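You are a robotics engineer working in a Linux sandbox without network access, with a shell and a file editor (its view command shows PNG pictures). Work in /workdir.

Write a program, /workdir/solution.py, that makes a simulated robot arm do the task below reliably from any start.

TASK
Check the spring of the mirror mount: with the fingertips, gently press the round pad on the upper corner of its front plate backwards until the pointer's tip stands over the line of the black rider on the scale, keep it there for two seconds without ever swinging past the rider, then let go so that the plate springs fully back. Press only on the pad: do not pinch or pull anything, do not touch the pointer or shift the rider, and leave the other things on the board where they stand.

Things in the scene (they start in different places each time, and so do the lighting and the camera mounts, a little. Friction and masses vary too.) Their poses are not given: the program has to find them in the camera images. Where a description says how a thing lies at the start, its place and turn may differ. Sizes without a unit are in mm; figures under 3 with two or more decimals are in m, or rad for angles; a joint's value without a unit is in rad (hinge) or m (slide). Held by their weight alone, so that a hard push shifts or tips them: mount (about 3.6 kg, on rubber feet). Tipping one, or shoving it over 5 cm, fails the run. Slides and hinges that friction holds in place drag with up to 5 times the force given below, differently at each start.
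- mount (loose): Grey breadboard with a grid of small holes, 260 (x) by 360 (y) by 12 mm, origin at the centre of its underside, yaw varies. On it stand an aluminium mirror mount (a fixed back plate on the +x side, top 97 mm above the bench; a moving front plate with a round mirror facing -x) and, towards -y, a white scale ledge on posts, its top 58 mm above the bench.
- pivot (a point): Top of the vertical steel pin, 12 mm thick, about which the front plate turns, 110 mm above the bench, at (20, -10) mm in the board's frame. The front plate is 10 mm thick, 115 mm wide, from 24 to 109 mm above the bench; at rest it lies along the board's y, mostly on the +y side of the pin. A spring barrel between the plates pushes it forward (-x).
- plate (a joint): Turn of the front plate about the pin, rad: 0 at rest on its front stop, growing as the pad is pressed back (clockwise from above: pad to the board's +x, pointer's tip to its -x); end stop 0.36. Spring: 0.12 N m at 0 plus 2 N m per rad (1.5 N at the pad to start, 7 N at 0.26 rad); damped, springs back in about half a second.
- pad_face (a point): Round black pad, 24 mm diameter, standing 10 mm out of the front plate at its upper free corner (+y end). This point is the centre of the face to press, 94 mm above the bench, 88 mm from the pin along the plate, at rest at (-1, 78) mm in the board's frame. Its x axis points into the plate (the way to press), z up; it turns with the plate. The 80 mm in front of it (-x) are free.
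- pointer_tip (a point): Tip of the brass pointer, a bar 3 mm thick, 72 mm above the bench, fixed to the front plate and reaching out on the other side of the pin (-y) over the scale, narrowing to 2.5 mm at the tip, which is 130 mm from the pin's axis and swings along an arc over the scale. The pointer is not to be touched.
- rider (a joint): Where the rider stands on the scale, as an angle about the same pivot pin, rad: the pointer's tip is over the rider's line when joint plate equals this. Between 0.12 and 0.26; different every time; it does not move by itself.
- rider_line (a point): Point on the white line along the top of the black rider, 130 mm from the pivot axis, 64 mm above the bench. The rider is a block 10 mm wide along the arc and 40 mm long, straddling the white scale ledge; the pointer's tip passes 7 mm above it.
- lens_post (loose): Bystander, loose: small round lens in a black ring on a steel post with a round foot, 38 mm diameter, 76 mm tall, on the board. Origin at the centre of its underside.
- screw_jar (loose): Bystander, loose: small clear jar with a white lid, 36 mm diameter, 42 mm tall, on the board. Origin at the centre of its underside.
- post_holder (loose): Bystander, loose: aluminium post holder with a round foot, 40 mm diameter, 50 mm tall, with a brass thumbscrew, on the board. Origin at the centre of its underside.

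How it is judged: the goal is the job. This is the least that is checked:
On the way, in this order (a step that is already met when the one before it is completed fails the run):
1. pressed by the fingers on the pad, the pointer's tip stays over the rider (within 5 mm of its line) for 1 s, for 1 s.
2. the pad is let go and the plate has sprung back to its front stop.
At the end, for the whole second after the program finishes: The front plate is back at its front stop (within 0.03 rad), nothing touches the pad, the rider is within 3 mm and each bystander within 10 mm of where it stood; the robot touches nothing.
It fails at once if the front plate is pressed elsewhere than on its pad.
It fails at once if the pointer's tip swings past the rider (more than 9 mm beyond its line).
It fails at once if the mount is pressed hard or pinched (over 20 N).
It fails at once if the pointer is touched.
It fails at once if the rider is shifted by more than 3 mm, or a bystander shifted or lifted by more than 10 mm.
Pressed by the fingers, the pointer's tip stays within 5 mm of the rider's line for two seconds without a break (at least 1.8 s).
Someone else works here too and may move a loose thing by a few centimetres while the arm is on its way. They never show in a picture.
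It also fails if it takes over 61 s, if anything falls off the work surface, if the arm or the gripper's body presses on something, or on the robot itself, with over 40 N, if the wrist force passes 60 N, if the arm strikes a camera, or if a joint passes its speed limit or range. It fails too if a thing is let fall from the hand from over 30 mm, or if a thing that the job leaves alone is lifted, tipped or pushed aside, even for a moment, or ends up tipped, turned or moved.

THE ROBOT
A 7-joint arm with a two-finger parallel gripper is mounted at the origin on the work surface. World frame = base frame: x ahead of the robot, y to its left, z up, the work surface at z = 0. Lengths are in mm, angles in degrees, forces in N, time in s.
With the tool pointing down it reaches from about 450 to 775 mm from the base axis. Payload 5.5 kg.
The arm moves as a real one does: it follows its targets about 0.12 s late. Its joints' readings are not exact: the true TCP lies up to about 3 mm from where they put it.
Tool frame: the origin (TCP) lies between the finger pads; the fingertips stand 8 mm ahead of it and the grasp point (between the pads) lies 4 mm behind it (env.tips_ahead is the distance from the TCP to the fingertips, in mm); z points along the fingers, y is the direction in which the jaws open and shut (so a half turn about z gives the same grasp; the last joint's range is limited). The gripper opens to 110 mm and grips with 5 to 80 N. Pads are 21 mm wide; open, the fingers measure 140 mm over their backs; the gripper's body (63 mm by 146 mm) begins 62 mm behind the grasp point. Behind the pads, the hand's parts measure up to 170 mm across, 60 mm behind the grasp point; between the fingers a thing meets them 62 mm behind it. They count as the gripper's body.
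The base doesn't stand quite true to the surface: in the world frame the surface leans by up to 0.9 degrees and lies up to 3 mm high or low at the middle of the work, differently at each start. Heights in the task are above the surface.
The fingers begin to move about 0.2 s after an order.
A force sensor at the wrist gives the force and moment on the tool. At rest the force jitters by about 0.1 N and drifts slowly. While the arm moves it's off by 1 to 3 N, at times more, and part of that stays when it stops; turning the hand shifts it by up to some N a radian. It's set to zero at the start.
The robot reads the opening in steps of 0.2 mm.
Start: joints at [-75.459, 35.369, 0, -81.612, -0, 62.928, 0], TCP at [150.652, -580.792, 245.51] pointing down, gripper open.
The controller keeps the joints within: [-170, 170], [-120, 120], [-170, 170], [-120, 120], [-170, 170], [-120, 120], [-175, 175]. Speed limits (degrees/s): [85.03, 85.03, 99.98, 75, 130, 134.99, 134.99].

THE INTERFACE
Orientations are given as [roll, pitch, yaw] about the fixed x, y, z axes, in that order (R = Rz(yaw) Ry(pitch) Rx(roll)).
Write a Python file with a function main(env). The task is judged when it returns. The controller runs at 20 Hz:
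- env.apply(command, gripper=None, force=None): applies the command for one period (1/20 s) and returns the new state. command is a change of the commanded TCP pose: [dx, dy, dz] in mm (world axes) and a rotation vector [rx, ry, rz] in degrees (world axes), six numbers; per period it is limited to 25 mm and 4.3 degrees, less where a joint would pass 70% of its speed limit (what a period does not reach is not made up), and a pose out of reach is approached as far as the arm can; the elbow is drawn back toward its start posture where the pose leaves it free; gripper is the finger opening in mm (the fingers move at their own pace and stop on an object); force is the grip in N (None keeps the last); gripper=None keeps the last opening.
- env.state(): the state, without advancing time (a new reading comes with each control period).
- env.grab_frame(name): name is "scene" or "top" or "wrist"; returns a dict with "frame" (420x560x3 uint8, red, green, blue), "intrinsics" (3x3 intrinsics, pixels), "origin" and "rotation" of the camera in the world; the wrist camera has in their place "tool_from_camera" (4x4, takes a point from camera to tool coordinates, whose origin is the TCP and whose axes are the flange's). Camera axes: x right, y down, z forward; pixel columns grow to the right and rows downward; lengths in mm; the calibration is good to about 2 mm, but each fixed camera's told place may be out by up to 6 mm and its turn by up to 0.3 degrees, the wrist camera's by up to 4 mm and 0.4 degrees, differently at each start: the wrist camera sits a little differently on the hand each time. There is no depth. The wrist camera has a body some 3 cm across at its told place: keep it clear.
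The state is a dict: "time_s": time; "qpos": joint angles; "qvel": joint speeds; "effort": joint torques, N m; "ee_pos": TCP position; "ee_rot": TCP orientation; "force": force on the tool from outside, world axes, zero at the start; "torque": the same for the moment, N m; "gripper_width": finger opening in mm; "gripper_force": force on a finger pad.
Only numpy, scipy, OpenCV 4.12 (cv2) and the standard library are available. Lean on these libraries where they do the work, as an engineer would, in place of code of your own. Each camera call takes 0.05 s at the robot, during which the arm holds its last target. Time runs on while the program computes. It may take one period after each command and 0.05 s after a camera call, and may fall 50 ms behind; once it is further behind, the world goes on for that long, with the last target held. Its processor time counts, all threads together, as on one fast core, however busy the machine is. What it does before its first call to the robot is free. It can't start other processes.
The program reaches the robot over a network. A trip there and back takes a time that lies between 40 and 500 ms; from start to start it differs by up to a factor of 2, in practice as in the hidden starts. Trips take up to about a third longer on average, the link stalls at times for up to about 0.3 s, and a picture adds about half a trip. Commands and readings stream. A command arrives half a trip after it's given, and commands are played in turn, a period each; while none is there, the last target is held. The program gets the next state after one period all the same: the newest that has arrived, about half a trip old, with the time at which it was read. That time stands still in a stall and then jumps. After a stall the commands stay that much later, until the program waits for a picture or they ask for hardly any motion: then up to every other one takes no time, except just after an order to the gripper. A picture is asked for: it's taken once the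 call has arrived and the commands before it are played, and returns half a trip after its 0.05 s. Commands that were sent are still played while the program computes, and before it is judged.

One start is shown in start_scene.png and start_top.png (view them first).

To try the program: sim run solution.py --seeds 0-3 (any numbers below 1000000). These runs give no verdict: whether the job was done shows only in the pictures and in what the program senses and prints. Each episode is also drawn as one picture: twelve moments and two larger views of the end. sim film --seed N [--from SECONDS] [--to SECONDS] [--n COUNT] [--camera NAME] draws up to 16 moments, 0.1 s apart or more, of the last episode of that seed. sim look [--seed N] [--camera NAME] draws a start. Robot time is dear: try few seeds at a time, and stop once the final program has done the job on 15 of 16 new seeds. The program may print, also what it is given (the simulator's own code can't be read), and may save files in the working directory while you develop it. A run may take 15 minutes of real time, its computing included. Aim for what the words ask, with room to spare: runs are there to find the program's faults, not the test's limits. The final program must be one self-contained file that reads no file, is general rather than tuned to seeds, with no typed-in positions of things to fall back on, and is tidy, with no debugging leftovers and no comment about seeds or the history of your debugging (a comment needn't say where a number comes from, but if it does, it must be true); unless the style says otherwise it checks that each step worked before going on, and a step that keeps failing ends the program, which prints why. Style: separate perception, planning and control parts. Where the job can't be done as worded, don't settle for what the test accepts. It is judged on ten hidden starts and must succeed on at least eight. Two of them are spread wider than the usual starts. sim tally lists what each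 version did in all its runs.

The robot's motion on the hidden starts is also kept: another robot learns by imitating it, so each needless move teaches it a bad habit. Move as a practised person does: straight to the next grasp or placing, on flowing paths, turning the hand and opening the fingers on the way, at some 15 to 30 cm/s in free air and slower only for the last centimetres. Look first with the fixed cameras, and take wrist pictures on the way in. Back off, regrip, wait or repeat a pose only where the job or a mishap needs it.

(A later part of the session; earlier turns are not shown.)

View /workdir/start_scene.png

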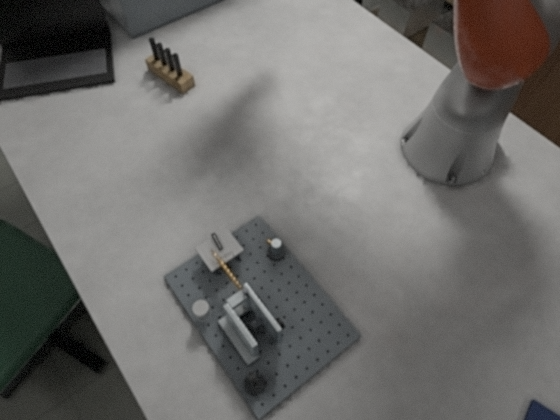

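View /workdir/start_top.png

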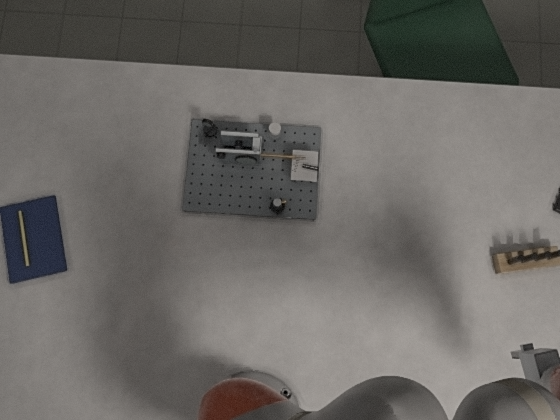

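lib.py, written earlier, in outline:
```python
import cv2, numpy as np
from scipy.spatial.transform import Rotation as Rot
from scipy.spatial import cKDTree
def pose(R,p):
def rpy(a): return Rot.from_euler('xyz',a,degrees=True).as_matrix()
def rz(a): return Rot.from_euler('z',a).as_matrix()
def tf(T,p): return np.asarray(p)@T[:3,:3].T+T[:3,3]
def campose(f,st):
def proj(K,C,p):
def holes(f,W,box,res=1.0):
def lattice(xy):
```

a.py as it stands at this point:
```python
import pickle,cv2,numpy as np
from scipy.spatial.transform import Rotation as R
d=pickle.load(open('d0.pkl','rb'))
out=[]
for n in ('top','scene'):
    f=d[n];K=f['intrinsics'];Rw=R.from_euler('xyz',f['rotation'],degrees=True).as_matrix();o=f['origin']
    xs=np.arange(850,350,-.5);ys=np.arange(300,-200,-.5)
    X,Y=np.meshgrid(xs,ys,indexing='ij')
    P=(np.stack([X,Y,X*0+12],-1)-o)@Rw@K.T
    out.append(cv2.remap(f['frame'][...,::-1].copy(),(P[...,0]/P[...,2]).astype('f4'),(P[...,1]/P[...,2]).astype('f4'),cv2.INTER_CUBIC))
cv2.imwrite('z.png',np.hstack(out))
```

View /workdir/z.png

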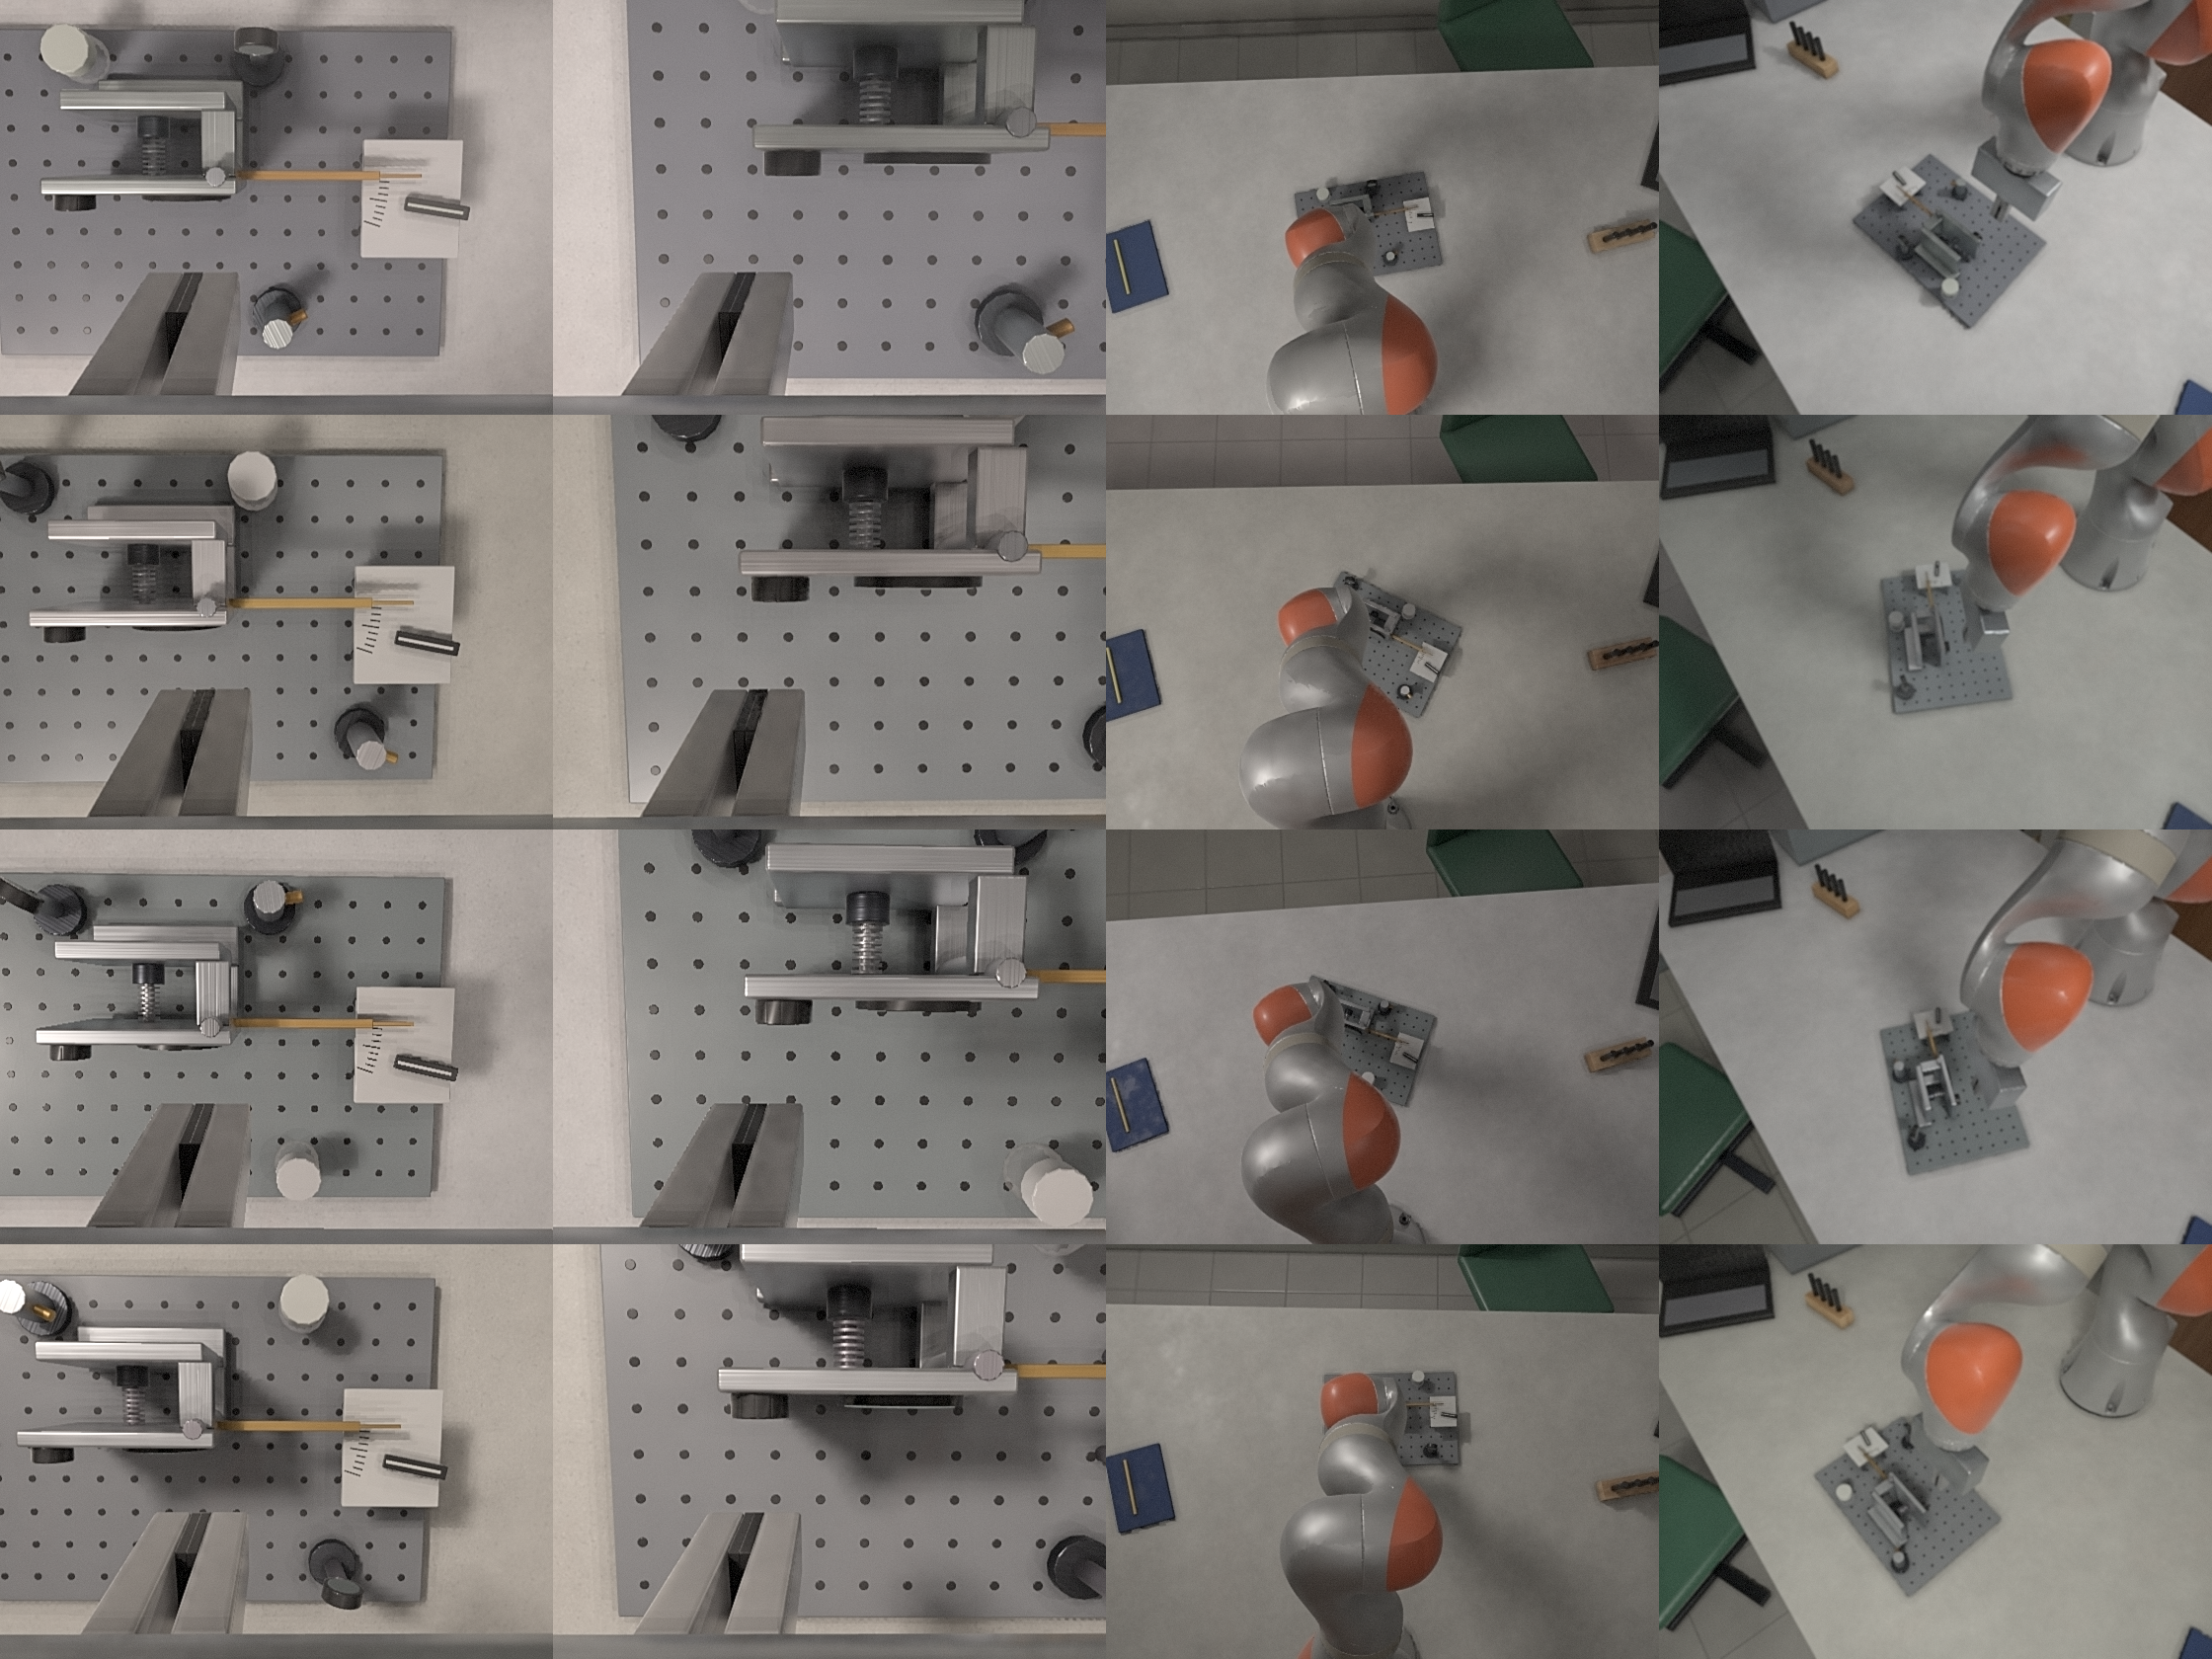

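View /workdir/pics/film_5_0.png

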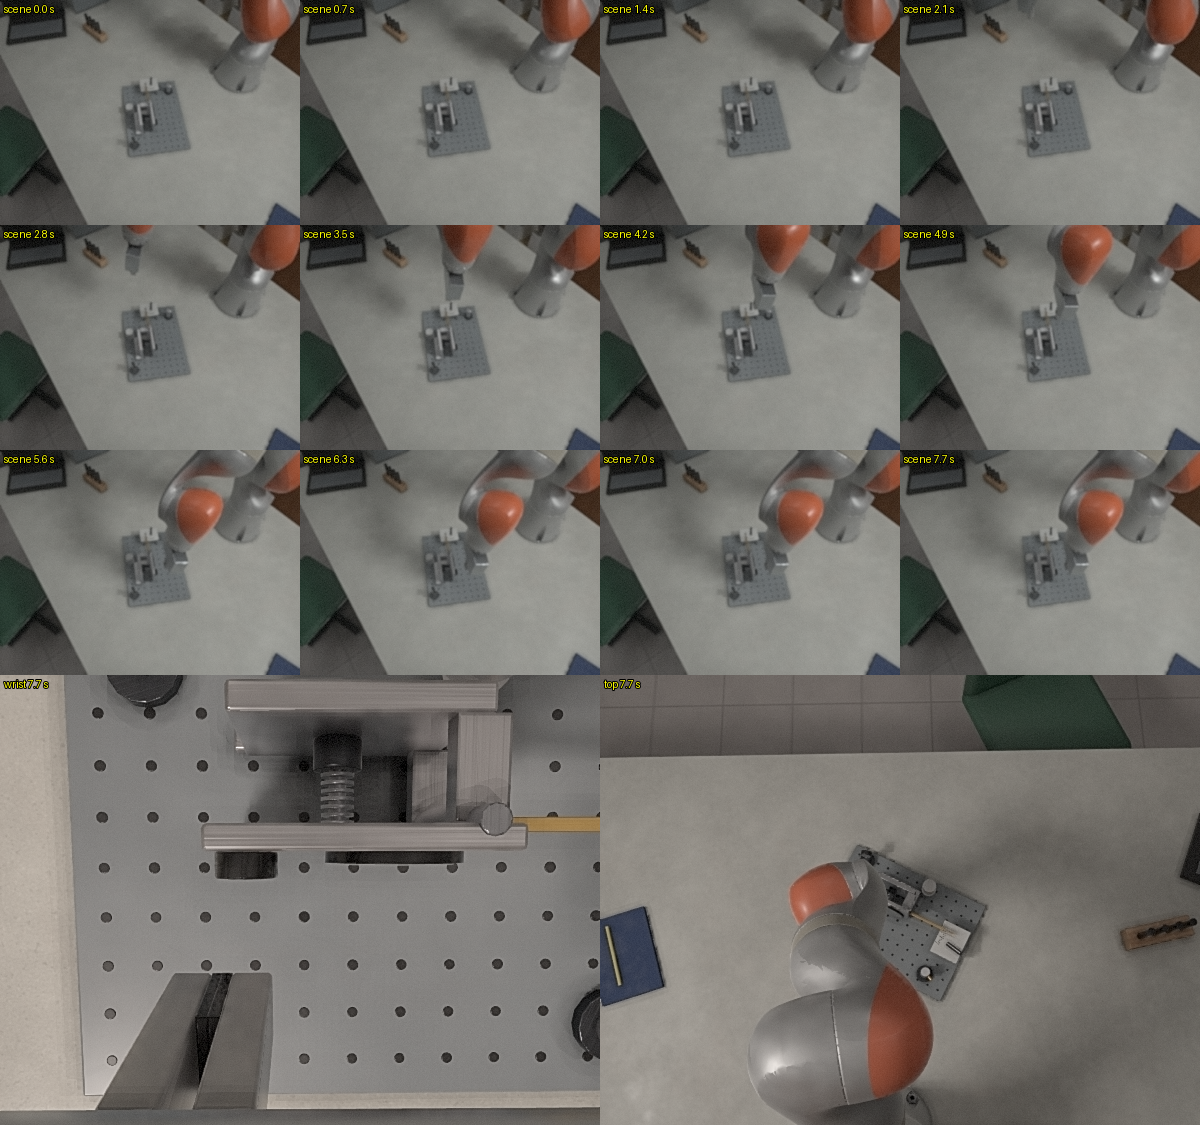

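```bash
cd /workdir; cat > a.py <<'E'
from lib import *
import pickle,glob
G=np.array([(i*PITCH,j*PITCH,TOP) for i in range(-4,5) for j in range(-6,7)])
def fit(f,st,B):
    W=inv(B)@campose(f,st);K=f['intrinsics']
    for it in range(3):
        xy,px,r=holes(f,W,(-150,150,-200,200),1.0)
        d,i=cKDTree(G[:,:2]).query(xy)
        if it==0:
            off=np.angle(np.exp(2j*np.pi*xy/PITCH).sum(0))/2/np.pi*PITCH
            d,i=cKDTree(G[:,:2]).query(xy-off)
        k=d<(4 if it==0 else 1.2)
        C=inv(W);rv=cv2.Rodrigues(C[:3,:3])[0];tv=C[:3,3:].copy()
        rv,tv=cv2.solvePnPRefineLM(G[i[k]],px[k],K,None,rv,tv)
        W=inv(pose(cv2.Rodrigues(rv)[0],tv.ravel()))
    e=proj(K,inv(W),G[i[k]])-px[k]
    return W,k.sum(),e.std(),G[i[k]],px[k]
rows=[]
for p in sorted(glob.glob('data/g_*')):
    s,l,B=pickle.load(open(p,'rb'));row=[]
    for tag,n,f,st in s:
        W,k,e,g,px=fit(f,st,B);Bw=campose(f,st)@inv(W)
        print(tag,n,k,round(e,2),Bw[:3,3].round(1),Rot.from_matrix(Bw[:3,:3]).as_euler('xyz',degrees=True).round(2))
        if n=='wrist':
            r=cv2.calibrateCamera([(g-[0,0,12]).astype('f4')],[px.astype('f4')],(560,420),f['intrinsics'].copy(),np.zeros(5),flags=cv2.CALIB_USE_INTRINSIC_GUESS|cv2.CALIB_FIX_FOCAL_LENGTH|cv2.CALIB_FIX_PRINCIPAL_POINT|cv2.CALIB_ZERO_TANGENT_DIST|cv2.CALIB_FIX_K2|cv2.CALIB_FIX_K3);print('   k1',r[0],r[2].ravel()[0],f['intrinsics'].ravel().round(1)[[0,2,5]])
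            im=cv2.resize(f['frame'][...,::-1],None,fx=2,fy=2,interpolation=cv2.INTER_CUBIC)
            def line(P,c=(0,255,0),C=inv(W)): cv2.polylines(im,[np.int32((proj(f['intrinsics'],C,np.array(P,float))*2+.5)*16)],True,c,1,cv2.LINE_AA,4)
            a=np.linspace(0,6.28,30)
            line(np.c_[20+6*np.cos(a),-10+6*np.sin(a),a*0+110]);line(np.c_[a*0-1,78+12*np.cos(a),94+12*np.sin(a)])
            line([(9,-20,109),(9,95,109),(19,95,109),(19,-20,109)]);line([(20,-20,73.5),(20,-140,73.5)]);line([(-130,-180,12),(130,-180,12),(130,180,12),(-130,180,12)])
            line([(-10.5,-14,8),(-10.5,14,8)],(0,0,255),inv(f['tool_from_camera']))
            row.append(im)
    rows.append(np.hstack(row))
cv2.imwrite('z.png',np.vstack(rows[:2]));cv2.imwrite('z2.png',np.vstack(rows[2:]))
E
python3 a.py
```

View /workdir/z.png

```text
start top 91 0.11 [494.3   2.2  -1.7] [0.34 0.72 8.02]
start scene 70 0.12 [500.2  -7.6  -3.8] [0.26 0.65 7.99]
survey wrist 84 0.21 [499.4  -6.4   2.2] [0.12 0.33 7.59]
   k1 0.29944910133098573 0.00019558146593351848 [463.9 280.6 208.9]
gate wrist 60 0.46 [498.5  -6.1   1.6] [0.23 0.6  7.59]
   k1 0.6462217156559182 -0.002746185034072941 [463.9 280.6 208.9]
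gate top 49 0.12 [494.5   2.1  -3. ] [0.63 0.38 8.1 ]
gate scene 70 0.12 [500.1  -7.6  -4. ] [0.22 0.57 8.01]
start top 87 0.1 [498.3 -47.8   4.4] [  0.49   0.08 -27.91]
start scene 77 0.12 [488.  -49.4   6.5] [  0.48   0.71 -27.89]
survey wrist 82 0.23 [494.1 -48.3   5.4] [  0.91  -0.06 -28.05]
   k1 0.3227929311618522 0.0007983725268895379 [463.9 280.6 208.9]
gate wrist 62 0.3 [493.  -48.    4.2] [  0.95   0.07 -28.07]
   k1 0.42936875321977674 -0.001756606559508095 [463.9 280.6 208.9]
gate top 46 0.1 [498.  -47.7   5.3] [  0.56   0.37 -27.87]
gate scene 64 0.12 [488.  -49.4   6.9] [  0.47   0.63 -27.89]
start top 86 0.1 [556.2  12.4   4.8] [ 6.600e-01  2.000e-02 -2.339e+01]
start scene 79 0.11 [546.8  16.3  -4.2] [  0.96   0.3  -23.44]
survey wrist 76 0.18 [5.489e+02 1.120e+01 4.000e-01] [  0.62  -0.1  -24.05]
   k1 0.25815505377545556 -0.002116944854762575 [463.9 280.6 208.9]
gate wrist 65 0.38 [5.473e+02 1.210e+01 1.000e-01] [  0.75   0.04 -24.06]
   k1 0.5314408337360084 0.0001335840994172945 [463.9 280.6 208.9]
gate top 45 0.11 [556.8  12.4   2.7] [  0.91  -0.54 -23.39]
gate scene 65 0.12 [546.9  16.4  -4. ] [  0.94   0.24 -23.42]
start top 90 0.12 [624.  -51.6   1.4] [-0.11 -0.93  2.55]
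start scene 79 0.12 [624.4 -45.6  -1.1] [ 0.14 -0.98  2.71]
survey wrist 75 0.2 [626.  -46.7   2.9] [ 0.45 -0.92  2.13]
   k1 0.27982655011211055 -0.002817954358413499 [463.9 280.6 208.9]
gate wrist 64 0.33 [624.9 -46.9   2.1] [ 0.38 -0.88  2.1 ]
   k1 0.4594973439423585 -0.004130023000391385 [463.9 280.6 208.9]
gate top 34 0.12 [623.6 -51.3   3.4] [ 0.31 -0.92  2.57]
gate scene 71 0.11 [624.4 -45.7  -1.2] [ 0.1  -0.93  2.69]
```

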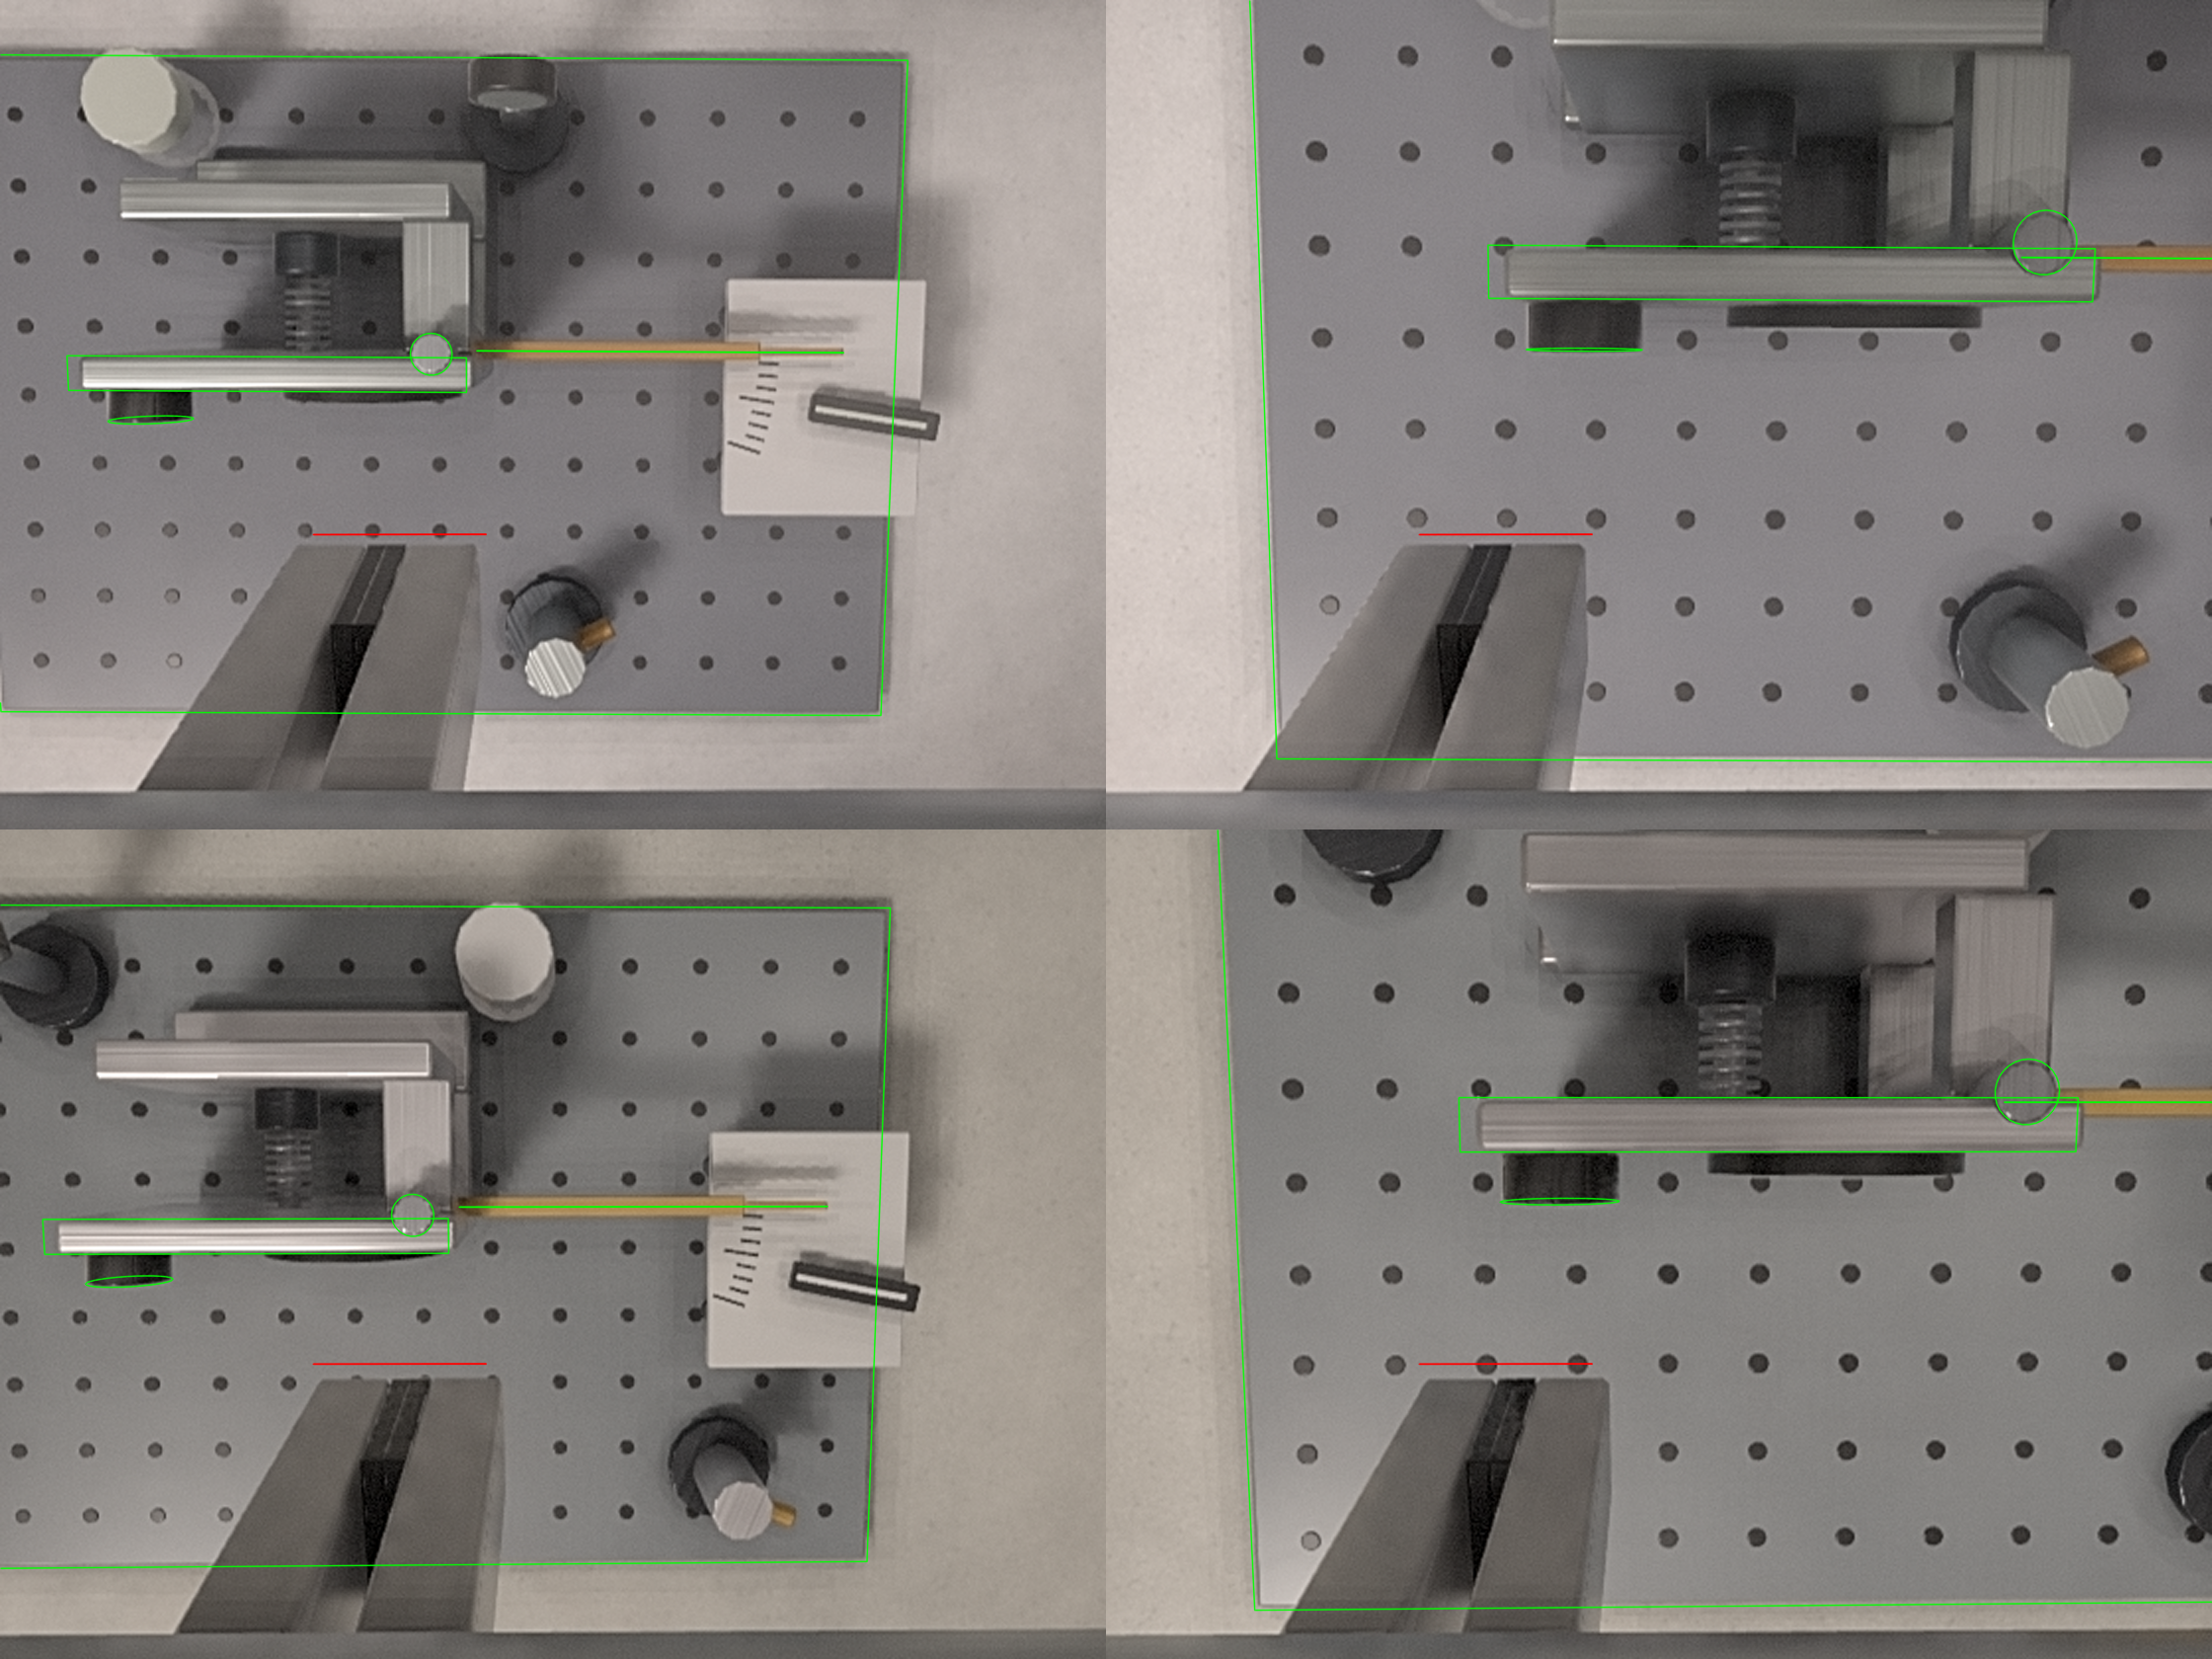

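```bash
cd /workdir; cat > solution.py <<'E'
"""Check the spring of a mirror mount: press its pad until the pointer stands over the rider.

The breadboard's grid of holes fixes the pose of a camera relative to the mount. The rider's
angle and the plate's turn are then read in the board's own frame, so errors in the cameras'
mounts and in the arm's joint readings do not enter them.

Lengths are in mm, angles in rad, poses are 4x4 matrices.
"""
from dataclasses import dataclass
from itertools import product

import cv2
import numpy as np
from scipy.interpolate import BPoly
from scipy.ndimage import gaussian_filter1d, map_coordinates, uniform_filter1d
from scipy.optimize import least_squares
from scipy.spatial.transform import Rotation

# The mount, in the board's frame.
BOARD_TOP = 12.0
HOLE_PITCH = 27.0
HOLE_NODES = np.array(list(product(range(-4, 5), range(-6, 7))))
PIVOT = np.array([20.0, -10.0, 0.0])
PAD_FACE = np.array([-1.0, 78.0, 94.0])
PLATE_FRONT, PLATE_TOP = 9.0, 109.0
POINTER_HEIGHT, POINTER_LENGTH = 72.5, 130.0
RIDER_HEIGHT = 64.0
RIDER_RANGE = (0.12, 0.26)
HOLE_COVERS = np.array([[(9, -21, 24), (19, 92, 109)],      # front plate
                        [(19, -21, 12), (75, 60, 75)],      # base and spring
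                        [(62, -15, 12), (73, 88, 97)],      # back plate
                        [(-42, -165, 54), (42, -102, 58)]], float)  # scale ledge

# The robot.
PERIOD = 0.05
SHOULDER = np.array([0.0, 0.0, 360.0])
WRIST_TO_TCP = 275.5
WRIST_REACH = (425.0, 800.0)        # from the shoulder, with the elbow clear of its limits
FINGER_HALF_WIDTH = 10.5


class StepFailed(Exception):
    """A step of the job did not work; the message says why."""


def pose(rotation=np.eye(3), position=(0, 0, 0)):
    result = np.eye(4)
    result[:3, :3], result[:3, 3] = rotation, position
    return result


def pose_from_rpy(rpy_degrees, position):
    return pose(Rotation.from_euler("xyz", rpy_degrees, degrees=True).as_matrix(), position)


def about(axis, angle):
    return Rotation.from_euler(axis, angle).as_matrix()


def transform(frame, points):
    return np.asarray(points) @ frame[:3, :3].T + frame[:3, 3]


def plate_motion(turn):
    """The plate's displacement in the board's frame when it is pressed back by `turn`."""
    rotation = about("z", -turn)
    return pose(rotation, PIVOT - rotation @ PIVOT)


# ------------------------------------------------------------------------------ perception

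BENCH_AREA = ((250, -500), (900, 500))      # searched by the fixed cameras, world frame
BOARD_AREA = ((-190, -240), (190, 240))     # searched by the wrist camera, board's frame
MIN_HOLES = 18
TURNS = np.arange(-0.08, 0.38, 0.001)       # angles about the pivot that are examined


@dataclass
class View:
    """A picture, with the pose of its camera in some frame."""
    image: np.ndarray
    intrinsics: np.ndarray
    camera: np.ndarray

    def seen_from(self, frame):
        return View(self.image, self.intrinsics, np.linalg.inv(frame) @ self.camera)

    def project(self, points):
        rays = transform(np.linalg.inv(self.camera), points) @ self.intrinsics.T
        return rays[..., :2] / rays[..., 2:]

    def shows(self, pixels):
        height, width = self.image.shape[:2]
        return np.all((pixels > 3) & (pixels < (width - 4, height - 4)), axis=-1)

    def brightness(self):
        return np.log(cv2.cvtColor(self.image, cv2.COLOR_RGB2GRAY).astype(np.float32) + 8)

    def brassiness(self):
        red, green, blue = np.moveaxis(self.image.astype(np.float32), -1, 0)
        return (red - blue) / (red + green + blue + 30)

    def sweep(self, channel, points):
        """Median of `channel` over the points as they swing about the pivot through TURNS.

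        The result is NaN where fewer than half of them are in the picture.
        """
        arms = np.asarray(points) - PIVOT
        swung = np.einsum("tij,pj->tpi", about("z", -TURNS[:, None]), arms) + PIVOT
        pixels = self.project(swung)
        values = map_coordinates(channel, [pixels[..., 1], pixels[..., 0]], order=1)
        shown = self.shows(pixels)
        profile = np.ma.median(np.ma.array(values, mask=~shown), axis=1).filled(np.nan)
        return np.where(shown.mean(axis=1) >= 0.5, profile, np.nan)


def on_board(xy):
    return np.column_stack([xy, np.full(len(xy), BOARD_TOP)])


def find_dark_spots(view, area):
    """Plane coordinates of the round, hole-sized dark spots at the height of the board."""
    corner, size = np.array(area[0]), np.subtract(area[1], area[0])
    to_camera = np.linalg.inv(view.camera)
    origin = transform(to_camera, [*corner, BOARD_TOP])
    homography = view.intrinsics @ np.column_stack([to_camera[:3, :2], origin])
    plan = cv2.warpPerspective(view.brightness(), homography, tuple(map(int, size)),
                               flags=cv2.INTER_LINEAR | cv2.WARP_INVERSE_MAP,
                               borderMode=cv2.BORDER_REPLICATE)     # 1 mm per pixel
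    sigma = 2.5
    plan = cv2.GaussianBlur(plan, (0, 0), sigma)
    xx, yy, xy = (cv2.Sobel(plan, -1, *order, scale=sigma ** 2 / 4)
                  for order in ((2, 0), (0, 2), (1, 1)))
    depth = (xx + yy) / 2
    roundness = depth - 1.5 * np.hypot((xx - yy) / 2, xy)
    peaks = (depth == cv2.dilate(depth, np.ones((7, 7)))) & (roundness > 0.012)
    row, col = (index + 1 for index in np.nonzero(peaks[1:-1, 1:-1]))

    def vertex(before, after):
        return 0.5 * (before - after) / (before - 2 * depth[row, col] + after - 1e-9)

    spots = corner + np.column_stack([col + vertex(depth[row, col - 1], depth[row, col + 1]),
                                      row + vertex(depth[row - 1, col], depth[row + 1, col])])
    return spots[view.shows(view.project(on_board(spots)))]


def fit_grid(view, area):
    """Fit an endless square grid to the holes: the grid's pose and the nodes that have one."""
    spots = find_dark_spots(view, area)
    if len(spots) < MIN_HOLES:
        raise StepFailed("the board's holes are not in the picture")
    yaws = np.radians(np.arange(-45, 45, 0.5))
    turned = np.einsum("pi,tij->tpj", spots, about("z", yaws[:, None])[:, :2, :2])
    waves = np.exp(2j * np.pi * turned / HOLE_PITCH).sum(axis=1)
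    best = np.argmax(np.abs(waves).min(axis=1))
    rotation = about("z", yaws[best])
    offset = np.angle(waves[best]) * HOLE_PITCH / (2 * np.pi)
    first = pose(rotation, rotation @ [*offset, 0])

    pixels = view.project(on_board(spots))
    nodes = np.rint((turned[best] - offset) / HOLE_PITCH).astype(int)
    holes = on_board(nodes * HOLE_PITCH)
    found, turn, shift, inliers = cv2.solvePnPRansac(
        holes, pixels, view.intrinsics, None, iterationsCount=300, reprojectionError=1.5,
        confidence=0.999, flags=cv2.SOLVEPNP_AP3P)
    if not found or len(inliers) < MIN_HOLES:
        raise StepFailed("no grid of holes in the picture")
    inliers = inliers.ravel()
    start = view.seen_from(first)

    def moved(step):
        return pose(Rotation.from_rotvec(step[:3]).as_matrix(), step[3:])

    def misfit(step, chosen):
        return (start.project(transform(moved(step), holes[chosen])) - pixels[chosen]).ravel()

    step = np.zeros(6)
    for _ in range(2):
        step = least_squares(misfit, step, args=(inliers,), loss="soft_l1", f_scale=0.2,
                             x_scale="jac").x
        inliers = np.linalg.norm(misfit(step, slice(None)).reshape(-1, 2), axis=1) < 1.0
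    if inliers.sum() < MIN_HOLES:
        raise StepFailed("the holes do not fit the board's grid")
    return first @ moved(step), nodes[inliers]


def visible_holes(view):
    """Which of the board's holes are in the picture and not hidden by the mount."""
    holes = on_board(HOLE_NODES * HOLE_PITCH)
    rays = view.camera[:3, 3] - holes
    crossings = (HOLE_COVERS[:, :, None] - holes) / rays
    hidden = crossings.min(axis=1).max(axis=-1) < crossings.max(axis=1).min(axis=-1)
    return view.shows(view.project(holes)) & ~hidden.any(axis=0)


def find_board(view, area):
    """The board's pose: the placing on the grid that best explains which holes are seen."""
    grid, nodes = fit_grid(view, area)
    span = HOLE_NODES.max(axis=0)
    placings = []
    for quarter in range(4):
        rotation = about("z", quarter * np.pi / 2)
        turned = np.rint(nodes @ rotation[:2, :2]).astype(int)
        middle = np.median(turned, axis=0).astype(int)
        for centre in middle + HOLE_NODES:
            own = turned - centre
            own = own[np.all(np.abs(own) <= span, axis=1)]
            placings.append((own, rotation, centre))
    most = max(len(own) for own, _, _ in placings)

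    best_score, best = -np.inf, None
    for own, rotation, centre in placings:
        if len(own) < most - 3:
            continue
        board = grid @ pose(rotation, rotation @ [*centre * HOLE_PITCH, 0])
        expected = visible_holes(view.seen_from(board))
        matched = expected[np.ravel_multi_index((own + span).T, 2 * span + 1)].sum()
        score = matched - 0.5 * (expected.sum() - matched) - 2 * (len(nodes) - matched)
        if score > best_score:
            best_score, best = score, board
    if abs(pointer_turn(view.seen_from(best))) > 0.04:
        raise StepFailed("the pointer is not where the board's holes put it")
    return best


def track_board(view, board):
    """The board's pose, refined from one that is right to well within half a hole's pitch."""
    grid, _ = fit_grid(view.seen_from(board), BOARD_AREA)
    if np.linalg.norm(grid[:2, 3]) > 5 or Rotation.from_matrix(grid[:3, :3]).magnitude() > 0.04:
        raise StepFailed("the board is not where it was")
    return board @ grid


def along_pointer(radii, height, aside=0.0):
    return PIVOT + np.array([(aside, -radius, height) for radius in radii])


def peak_turn(response, floor, what):
    """The centre of the highest peak of a response over TURNS."""
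    response = np.nan_to_num(response)
    top = np.argmax(response)
    if response[top] < floor:
        raise StepFailed(f"{what} cannot be made out")
    weights = response - 0.5 * response[top]
    lobes = np.cumsum(weights < 0)
    return float(np.average(TURNS, weights=np.clip(weights, 0, None) * (lobes == lobes[top])))


def pointer_turn(view):
    """The plate's turn, from the brass pointer. `view` is in the board's frame."""
    brass = view.brassiness()
    centre, left, right = (view.sweep(brass, along_pointer(range(30, 100, 3), POINTER_HEIGHT, side))
                           for side in (0, -8, 8))
    return peak_turn(centre - (left + right) / 2, 0.03, "the pointer")


def rider_turn(view):
    """The angle of the rider's white line. `view` is in the board's frame."""
    light = view.brightness()
    line, left, right = (view.sweep(light, along_pointer(range(126, 146), RIDER_HEIGHT, side))
                         for side in (0, -3, 3))
    turn = peak_turn(line - np.maximum(left, right), 0.25, "the rider's line")
    if not RIDER_RANGE[0] - 0.015 < turn < RIDER_RANGE[1] + 0.015:
        raise StepFailed(f"the rider seems to be off its range, at {turn:.3f} rad")
    return turn


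def plate_turn(view):
    """The plate's turn, from its bright top edge against the black pad, seen from above."""
    light = view.brightness()

    def strip(behind_edge):
        return view.sweep(light, [(PLATE_FRONT + behind_edge, PAD_FACE[1] + y, PLATE_TOP)
                                  for y in range(-6, 7)])

    step = np.min([strip(x) for x in (2, 5, 8)], 0) - np.max([strip(x) for x in (-2, -4, -6)], 0)
    rough = peak_turn(step, 0.15, "the plate's edge")
    slope = gaussian_filter1d(np.exp(strip(0)), 2, order=1)
    return peak_turn(slope * (np.abs(TURNS - rough) < 0.015), 0.5, "the plate's edge")


# -------------------------------------------------------------------------------- planning

# Places of the fingertips' leading edge, in the board's frame.
LOOKOUT = np.array([-35.0, 0.0, 170.0])         # the wrist camera sees board and rider from here
CONTACT = PAD_FACE - (0, 0, 2)
STAND_OFF = CONTACT - (9, 0, 0)                 # clear of the pad whatever the camera's error
WAY_IN = [CONTACT + (-40, -23, 43), CONTACT + (-44, 0, 0), STAND_OFF]    # Bezier points
WAY_OUT = [STAND_OFF, CONTACT + (-28, 0, 0), CONTACT + (-32, 0, 35)]

FREE_SPEED, NEAR_SPEED, PRESS_SPEED, RELEASE_SPEED = 280.0, 180.0, 25.0, 40.0      # mm/s
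ACCELERATION = 550.0                            # mm/s^2
TURN_RADIUS = 250.0                             # a turn of the hand counts as an arc of this radius
LEANS = np.radians(np.arange(12, -6, -1))       # of the fingers towards the pad, best first


def within_reach(poses):
    wrists = np.array([p[:3, 3] - WRIST_TO_TCP * p[:3, 2] for p in poses])
    distances = np.linalg.norm(wrists - SHOULDER, axis=1)
    return WRIST_REACH[0] < distances.min() and distances.max() < WRIST_REACH[1]


def curve(points, first, last):
    """Poses along a Bezier curve, turning from one rotation matrix to another on the way."""
    progress = np.linspace(0, 1, 120)
    positions = BPoly(np.array(points)[:, None], [0, 1])(progress)
    turn = Rotation.from_matrix(last @ first.T).as_rotvec()
    rotations = Rotation.from_rotvec(np.outer(progress, turn)).as_matrix() @ first
    return [pose(*pair) for pair in zip(rotations, positions)]


def schedule(*legs):
    """One pose per period along legs of (poses, top speed), flowing from rest to rest."""
    poses = np.array([p for leg, _ in legs for p in leg])
    speeds = np.concatenate([np.full(len(leg), speed) for leg, speed in legs])
    turns = Rotation.from_matrix(poses[:, :3, :3] @ poses[0, :3, :3].T).as_rotvec()
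    track = np.hstack([poses[:, :3, 3], turns])
    moves = np.diff(track, axis=0)
    along = np.r_[0, np.cumsum(np.linalg.norm(moves[:, :3], axis=1) + 1e-6)]
    turning = TURN_RADIUS * np.linalg.norm(moves[:, 3:], axis=1) / FREE_SPEED

    speeds[[0, -1]] = 0
    speeds = np.sqrt(np.min(speeds ** 2 + 2 * ACCELERATION * np.abs(along[:, None] - along), 1))
    times = np.r_[0, np.cumsum(np.maximum(2 * np.diff(along) / (speeds[1:] + speeds[:-1]), turning))]
    ticks = np.arange(-PERIOD, times[-1] + 2 * PERIOD, PERIOD)
    samples = np.column_stack([np.interp(ticks, times, column) for column in track.T])
    samples = uniform_filter1d(samples, 3, axis=0, mode="nearest")
    samples = np.vstack([track[0], samples, track[-1]])
    rotations = Rotation.from_rotvec(samples[:, 3:]).as_matrix() @ poses[0, :3, :3]
    return [pose(*pair) for pair in zip(rotations, samples[:, :3])]


class Planner:
    """Paths of the TCP for a board at a given pose, with the shut fingers leaning to the pad."""

    def __init__(self, board, tips_ahead):
        self.board = board
        for lean in LEANS:
            attitude = about("y", -lean) @ np.diag([-1.0, 1.0, -1.0])
            self.rotation = board[:3, :3] @ attitude
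            self.edge = self.rotation @ (-FINGER_HALF_WIDTH, 0, tips_ahead)
            places = [LOOKOUT, WAY_OUT[-1], CONTACT, CONTACT + (25, 0, 0)]
            if within_reach([pose(self.rotation, self.tcp(place)) for place in places]):
                return
        raise StepFailed("the pad is out of the arm's reach")

    def tcp(self, place):
        return transform(self.board, place) - self.edge

    def arc(self, hand, turn):
        """The hand swinging about the pivot with the plate, so that it does not slide on the pad."""
        held = np.linalg.inv(self.board) @ hand
        return [self.board @ plate_motion(part) @ held for part in np.linspace(0, turn, 40)]

    def to_lookout(self, hand):
        """Straight there, bowed away from the base only as far as the elbow needs."""
        start, end = hand[:3, 3], self.tcp(LOOKOUT)
        middle = (start + end) / 2
        outward = np.array([*middle[:2], 0]) / np.linalg.norm(middle[:2])
        for bow in range(0, 300, 20):
            path = curve([start, middle + bow * outward, end], hand[:3, :3], self.rotation)
            if within_reach(path):
                return schedule((path, FREE_SPEED))
        raise StepFailed("no path to the mount within the arm's reach")

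    def onto_pad(self, hand, turn):
        way_in = curve([hand[:3, 3], *map(self.tcp, WAY_IN)], hand[:3, :3], self.rotation)
        touch = curve([self.tcp(STAND_OFF), self.tcp(CONTACT)], self.rotation, self.rotation)
        return schedule((way_in, NEAR_SPEED), (touch, PRESS_SPEED),
                        (self.arc(touch[-1], turn), PRESS_SPEED))

    def press_on(self, hand, turn):
        return schedule((self.arc(hand, turn), PRESS_SPEED))

    def swing_of(self, hand):
        """How far about the pivot the fingertips have come from the pad's resting place."""
        edge = hand[:3, 3] + hand[:3, :3] @ self.rotation.T @ self.edge
        now, rest = transform(np.linalg.inv(self.board), edge) - PIVOT, CONTACT - PIVOT
        return np.arctan2(rest[1], rest[0]) - np.arctan2(now[1], now[0])

    def off_pad(self, hand):
        """Lead the plate back to its stop, then draw away and up."""
        back = self.arc(hand, -max(self.swing_of(hand), 0.0))
        away = curve([back[-1][:3, 3], *map(self.tcp, WAY_OUT)], back[-1][:3, :3], self.rotation)
        return schedule((back, RELEASE_SPEED), (away, NEAR_SPEED))


# --------------------------------------------------------------------------------- control

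ATTEMPTS = 3
SETTLE_PERIODS = 2
FORCE_LIMIT = 14.0          # N; the spring needs 7 at most
STOP_SHORT = 0.05           # the first stroke ends this far before the rider, to be measured
ON_RIDER = 1.5 / POINTER_LENGTH
STILL_ON_RIDER = 3.0 / POINTER_LENGTH
MAX_DISAGREEMENT = 0.08     # between the plate's turn as seen and as the arm's readings give it
AT_REST = 0.02
HOLD_TIME = 2.0


class Robot:
    """The arm, with its fingers kept shut, and the cameras."""

    def __init__(self, env):
        self.env = env

    def hand(self):
        state = self.env.state()
        return pose_from_rpy(state["ee_rot"], state["ee_pos"])

    def time(self):
        return self.env.state()["time_s"]

    def look(self, camera):
        """A view in the world frame."""
        shot = self.env.grab_frame(camera)
        if "tool_from_camera" in shot:
            place = self.hand() @ shot["tool_from_camera"]
        else:
            place = pose_from_rpy(shot["rotation"], shot["origin"])
        return View(shot["frame"], np.asarray(shot["intrinsics"]), place)

    def follow(self, path, guarded=True):
        """Play one pose per period; if guarded, give up at an unexpected force."""
        force_before = self.env.state()["force"]
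        path = path + [path[-1]] * SETTLE_PERIODS
        for here, there in zip(path, path[1:]):
            turn = Rotation.from_matrix(there[:3, :3] @ here[:3, :3].T).as_rotvec(degrees=True)
            state = self.env.apply(np.r_[there[:3, 3] - here[:3, 3], turn], gripper=0)
            force = np.linalg.norm(state["force"] - force_before)
            if guarded and force > FORCE_LIMIT:
                raise StepFailed(f"unexpected force of {force:.0f} N on the hand")

    def wait_until(self, time):
        while self.time() < time:
            self.env.apply(np.zeros(6))


def first_success(what, tries):
    """The result of the first of the calls that works."""
    for attempt in tries:
        try:
            return attempt()
        except StepFailed as error:
            print(f"{what}: {error}")
    raise StepFailed(f"{what} keeps failing")


class SpringCheck:
    """The steps of the job, each checked in a picture before the next begins."""

    def __init__(self, env):
        self.env = env
        self.robot = Robot(env)
        self.planner = None
        self.rider = None

    def run(self):
        self.locate_from_afar()
        self.approach()
        try:
            self.press_and_hold()
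        finally:
            self.robot.follow(self.planner.off_pad(self.robot.hand()), guarded=False)
        first_success("checking the plate's return", [self.check_at_rest] * ATTEMPTS)

    def locate_from_afar(self):
        board = first_success("finding the board", [
            lambda camera=camera: find_board(self.robot.look(camera), BENCH_AREA)
            for camera in ("top", "scene") * 2])
        level = about("z", np.arctan2(board[1, 0], board[0, 0]))
        self.planner = Planner(pose(level, [*board[:2, 3], 0]), self.env.tips_ahead)

    def approach(self):
        """Go to the lookout and measure the board, which may have been moved, and the rider."""
        for _ in range(ATTEMPTS):
            self.robot.follow(self.planner.to_lookout(self.robot.hand()))
            view = self.robot.look("wrist")
            expected = self.planner.board
            try:
                board = expected @ find_board(view.seen_from(expected), BOARD_AREA)
            except StepFailed as error:
                print(f"finding the board from the wrist: {error}")
                self.locate_from_afar()
                continue
            self.planner = Planner(board, self.env.tips_ahead)
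            try:
                self.rider = rider_turn(view.seen_from(board))
            except StepFailed as error:
                print(f"reading the rider: {error}")
                continue
            if self.env.state()["gripper_width"] > 3:
                raise StepFailed("the fingers did not shut")
            return
        raise StepFailed("the board and the rider could not be measured from the wrist")

    def read_turn(self, camera):
        view = self.robot.look(camera)
        if camera == "wrist":
            return plate_turn(view.seen_from(track_board(view, self.planner.board)))
        raise StepFailed("x")

    def pressed_turn(self):
        def read(camera):
            turn = self.read_turn(camera)
            if abs(turn - self.planner.swing_of(self.robot.hand())) > MAX_DISAGREEMENT:
                raise StepFailed("the plate has not followed the fingers")
            return turn

        return first_success("reading the plate's turn",
                             [lambda: read("wrist")] * ATTEMPTS)

    def press_and_hold(self):
        robot = self.robot
        robot.follow(self.planner.onto_pad(robot.hand(), self.rider - STOP_SHORT))
        for _ in range(2 * ATTEMPTS):
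            gap = self.rider - self.pressed_turn()
            if abs(gap) < ON_RIDER:
                arrived = robot.time()
                robot.wait_until(arrived + 0.6 * HOLD_TIME)
                gap = self.rider - self.pressed_turn()
                if abs(gap) < STILL_ON_RIDER:
                    robot.wait_until(arrived + HOLD_TIME)
                    print(f"held {abs(gap) * POINTER_LENGTH:.1f} mm from the rider's line, "
                          f"which is at {self.rider:.3f} rad")
                    return
            robot.follow(self.planner.press_on(robot.hand(), gap))
        raise StepFailed("the pointer does not settle over the rider")

    def check_at_rest(self):
        turn = self.read_turn("wrist")
        if abs(turn) > AT_REST:
            raise StepFailed(f"the plate still stands at {turn:.3f} rad")
        print("the plate has sprung back to its front stop")


def main(env):
    try:
        SpringCheck(env).run()
    except StepFailed as error:
        print(f"stopped: {error}")
E
cat > t.py <<'E'
import pickle,glob,time
from solution import *
def mk(f,st):
    pl=pose_from_rpy(st['ee_rot'],st['ee_pos'])@f['tool_from_camera'] if 'tool_from_camera' in f else pose_from_rpy(f['rotation'],f['origin'])
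    return View(f['frame'],f['intrinsics'],pl)
def tr(fn,*a):
    try: return round(fn(*a),4)
    except StepFailed as e: return '-'
if __name__=='__main__':
  for p in sorted(glob.glob('data/g_*')):
    s,l,B=pickle.load(open(p,'rb'))
    for tag,n,f,st in s:
        v=mk(f,st);t=time.process_time()
        try: b=B@find_board(v.seen_from(B),BOARD_AREA) if n=='wrist' else find_board(v,BENCH_AREA)
        except StepFailed as e: print(tag,n,e);continue
        t=time.process_time()-t;w=v.seen_from(b)
        print(tag,n,b[:3,3].round(1),Rotation.from_matrix(b[:3,:3]).as_euler('xyz',degrees=True).round(2),'ptr',tr(pointer_turn,w),'rider',tr(rider_turn,w),'plate',tr(plate_turn,w),round(t,3))
E
python3 t.py
```

```text
start top [494.3   2.2  -1.8] [0.42 0.71 8.03] ptr -0.0 rider - plate -0.0083 0.082
start scene [500.2  -7.5  -3.8] [0.29 0.6  8.  ] ptr -0.0054 rider - plate 0.0137 0.062
survey wrist [499.4  -6.4   2.2] [0.14 0.4  7.6 ] ptr -0.0016 rider 0.1545 plate 0.0064 0.045
gate wrist the pointer cannot be made out
gate top [494.4   2.2  -2.6] [0.63 0.48 8.08] ptr -0.0031 rider - plate - 0.101
gate scene [500.1  -7.6  -4.1] [0.23 0.59 8.01] ptr -0.0055 rider - plate 0.007 0.093
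start top [498.1 -47.8   5. ] [  0.44   0.14 -27.92] ptr -0.0087 rider 0.1966 plate -0.0067 0.098
start scene [487.9 -49.4   6.5] [  0.45   0.73 -27.89] ptr -0.0027 rider - plate -0.0051 0.1
survey wrist [494.1 -48.3   5.4] [ 9.000e-01  1.000e-02 -2.804e+01] ptr -0.0006 rider 0.1968 plate 0.005 0.04
gate wrist the pointer cannot be made out
gate top [497.9 -47.7   6.1] [  0.42   0.43 -27.89] ptr -0.0031 rider 0.1986 plate - 0.131
gate scene [488.  -49.4   6.8] [  0.47   0.65 -27.89] ptr -0.0035 rider - plate -0.0003 0.089
start top [556.3  12.4   4.6] [  0.63  -0.07 -23.4 ] ptr 0.0117 rider 0.2174 plate 0.0001 0.093
start scene [546.8  16.3  -4.3] [  0.94   0.29 -23.43] ptr -0.0095 rider - plate 0.0014 0.07
survey wrist [5.489e+02 1.120e+01 5.000e-01] [  0.68  -0.1  -24.04] ptr 0.0008 rider 0.2167 plate 0.0106 0.068
gate wrist the pointer cannot be made out
gate top [556.4  12.5   4.3] [  1.1   -0.34 -23.34] ptr 0.0226 rider 0.2161 plate - 0.116
gate scene [546.8  16.4  -4.1] [  0.92   0.23 -23.41] ptr -0.0129 rider - plate 0.0019 0.098
start top [624.  -51.5   1.3] [-0.06 -0.94  2.56] ptr 0.0189 rider 0.1937 plate 0.0001 0.096
start scene [624.4 -45.7  -1.1] [ 0.13 -1.03  2.71] ptr 0.0008 rider - plate 0.0059 0.096
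survey wrist [626.  -46.8   3. ] [ 0.43 -0.98  2.11] ptr 0.0006 rider 0.1949 plate 0.0094 0.064
gate wrist [624.9 -46.9   2.1] [ 0.51 -1.02  2.1 ] ptr -0.0027 rider - plate 0.0111 0.064
gate top [624.8 -78.2   3.2] [ 0.37 -0.88  2.57] ptr 0.0049 rider - plate - 0.127
gate scene [624.4 -45.7  -1.2] [ 0.1  -0.98  2.7 ] ptr 0.0037 rider - plate 0.0011 0.09
```

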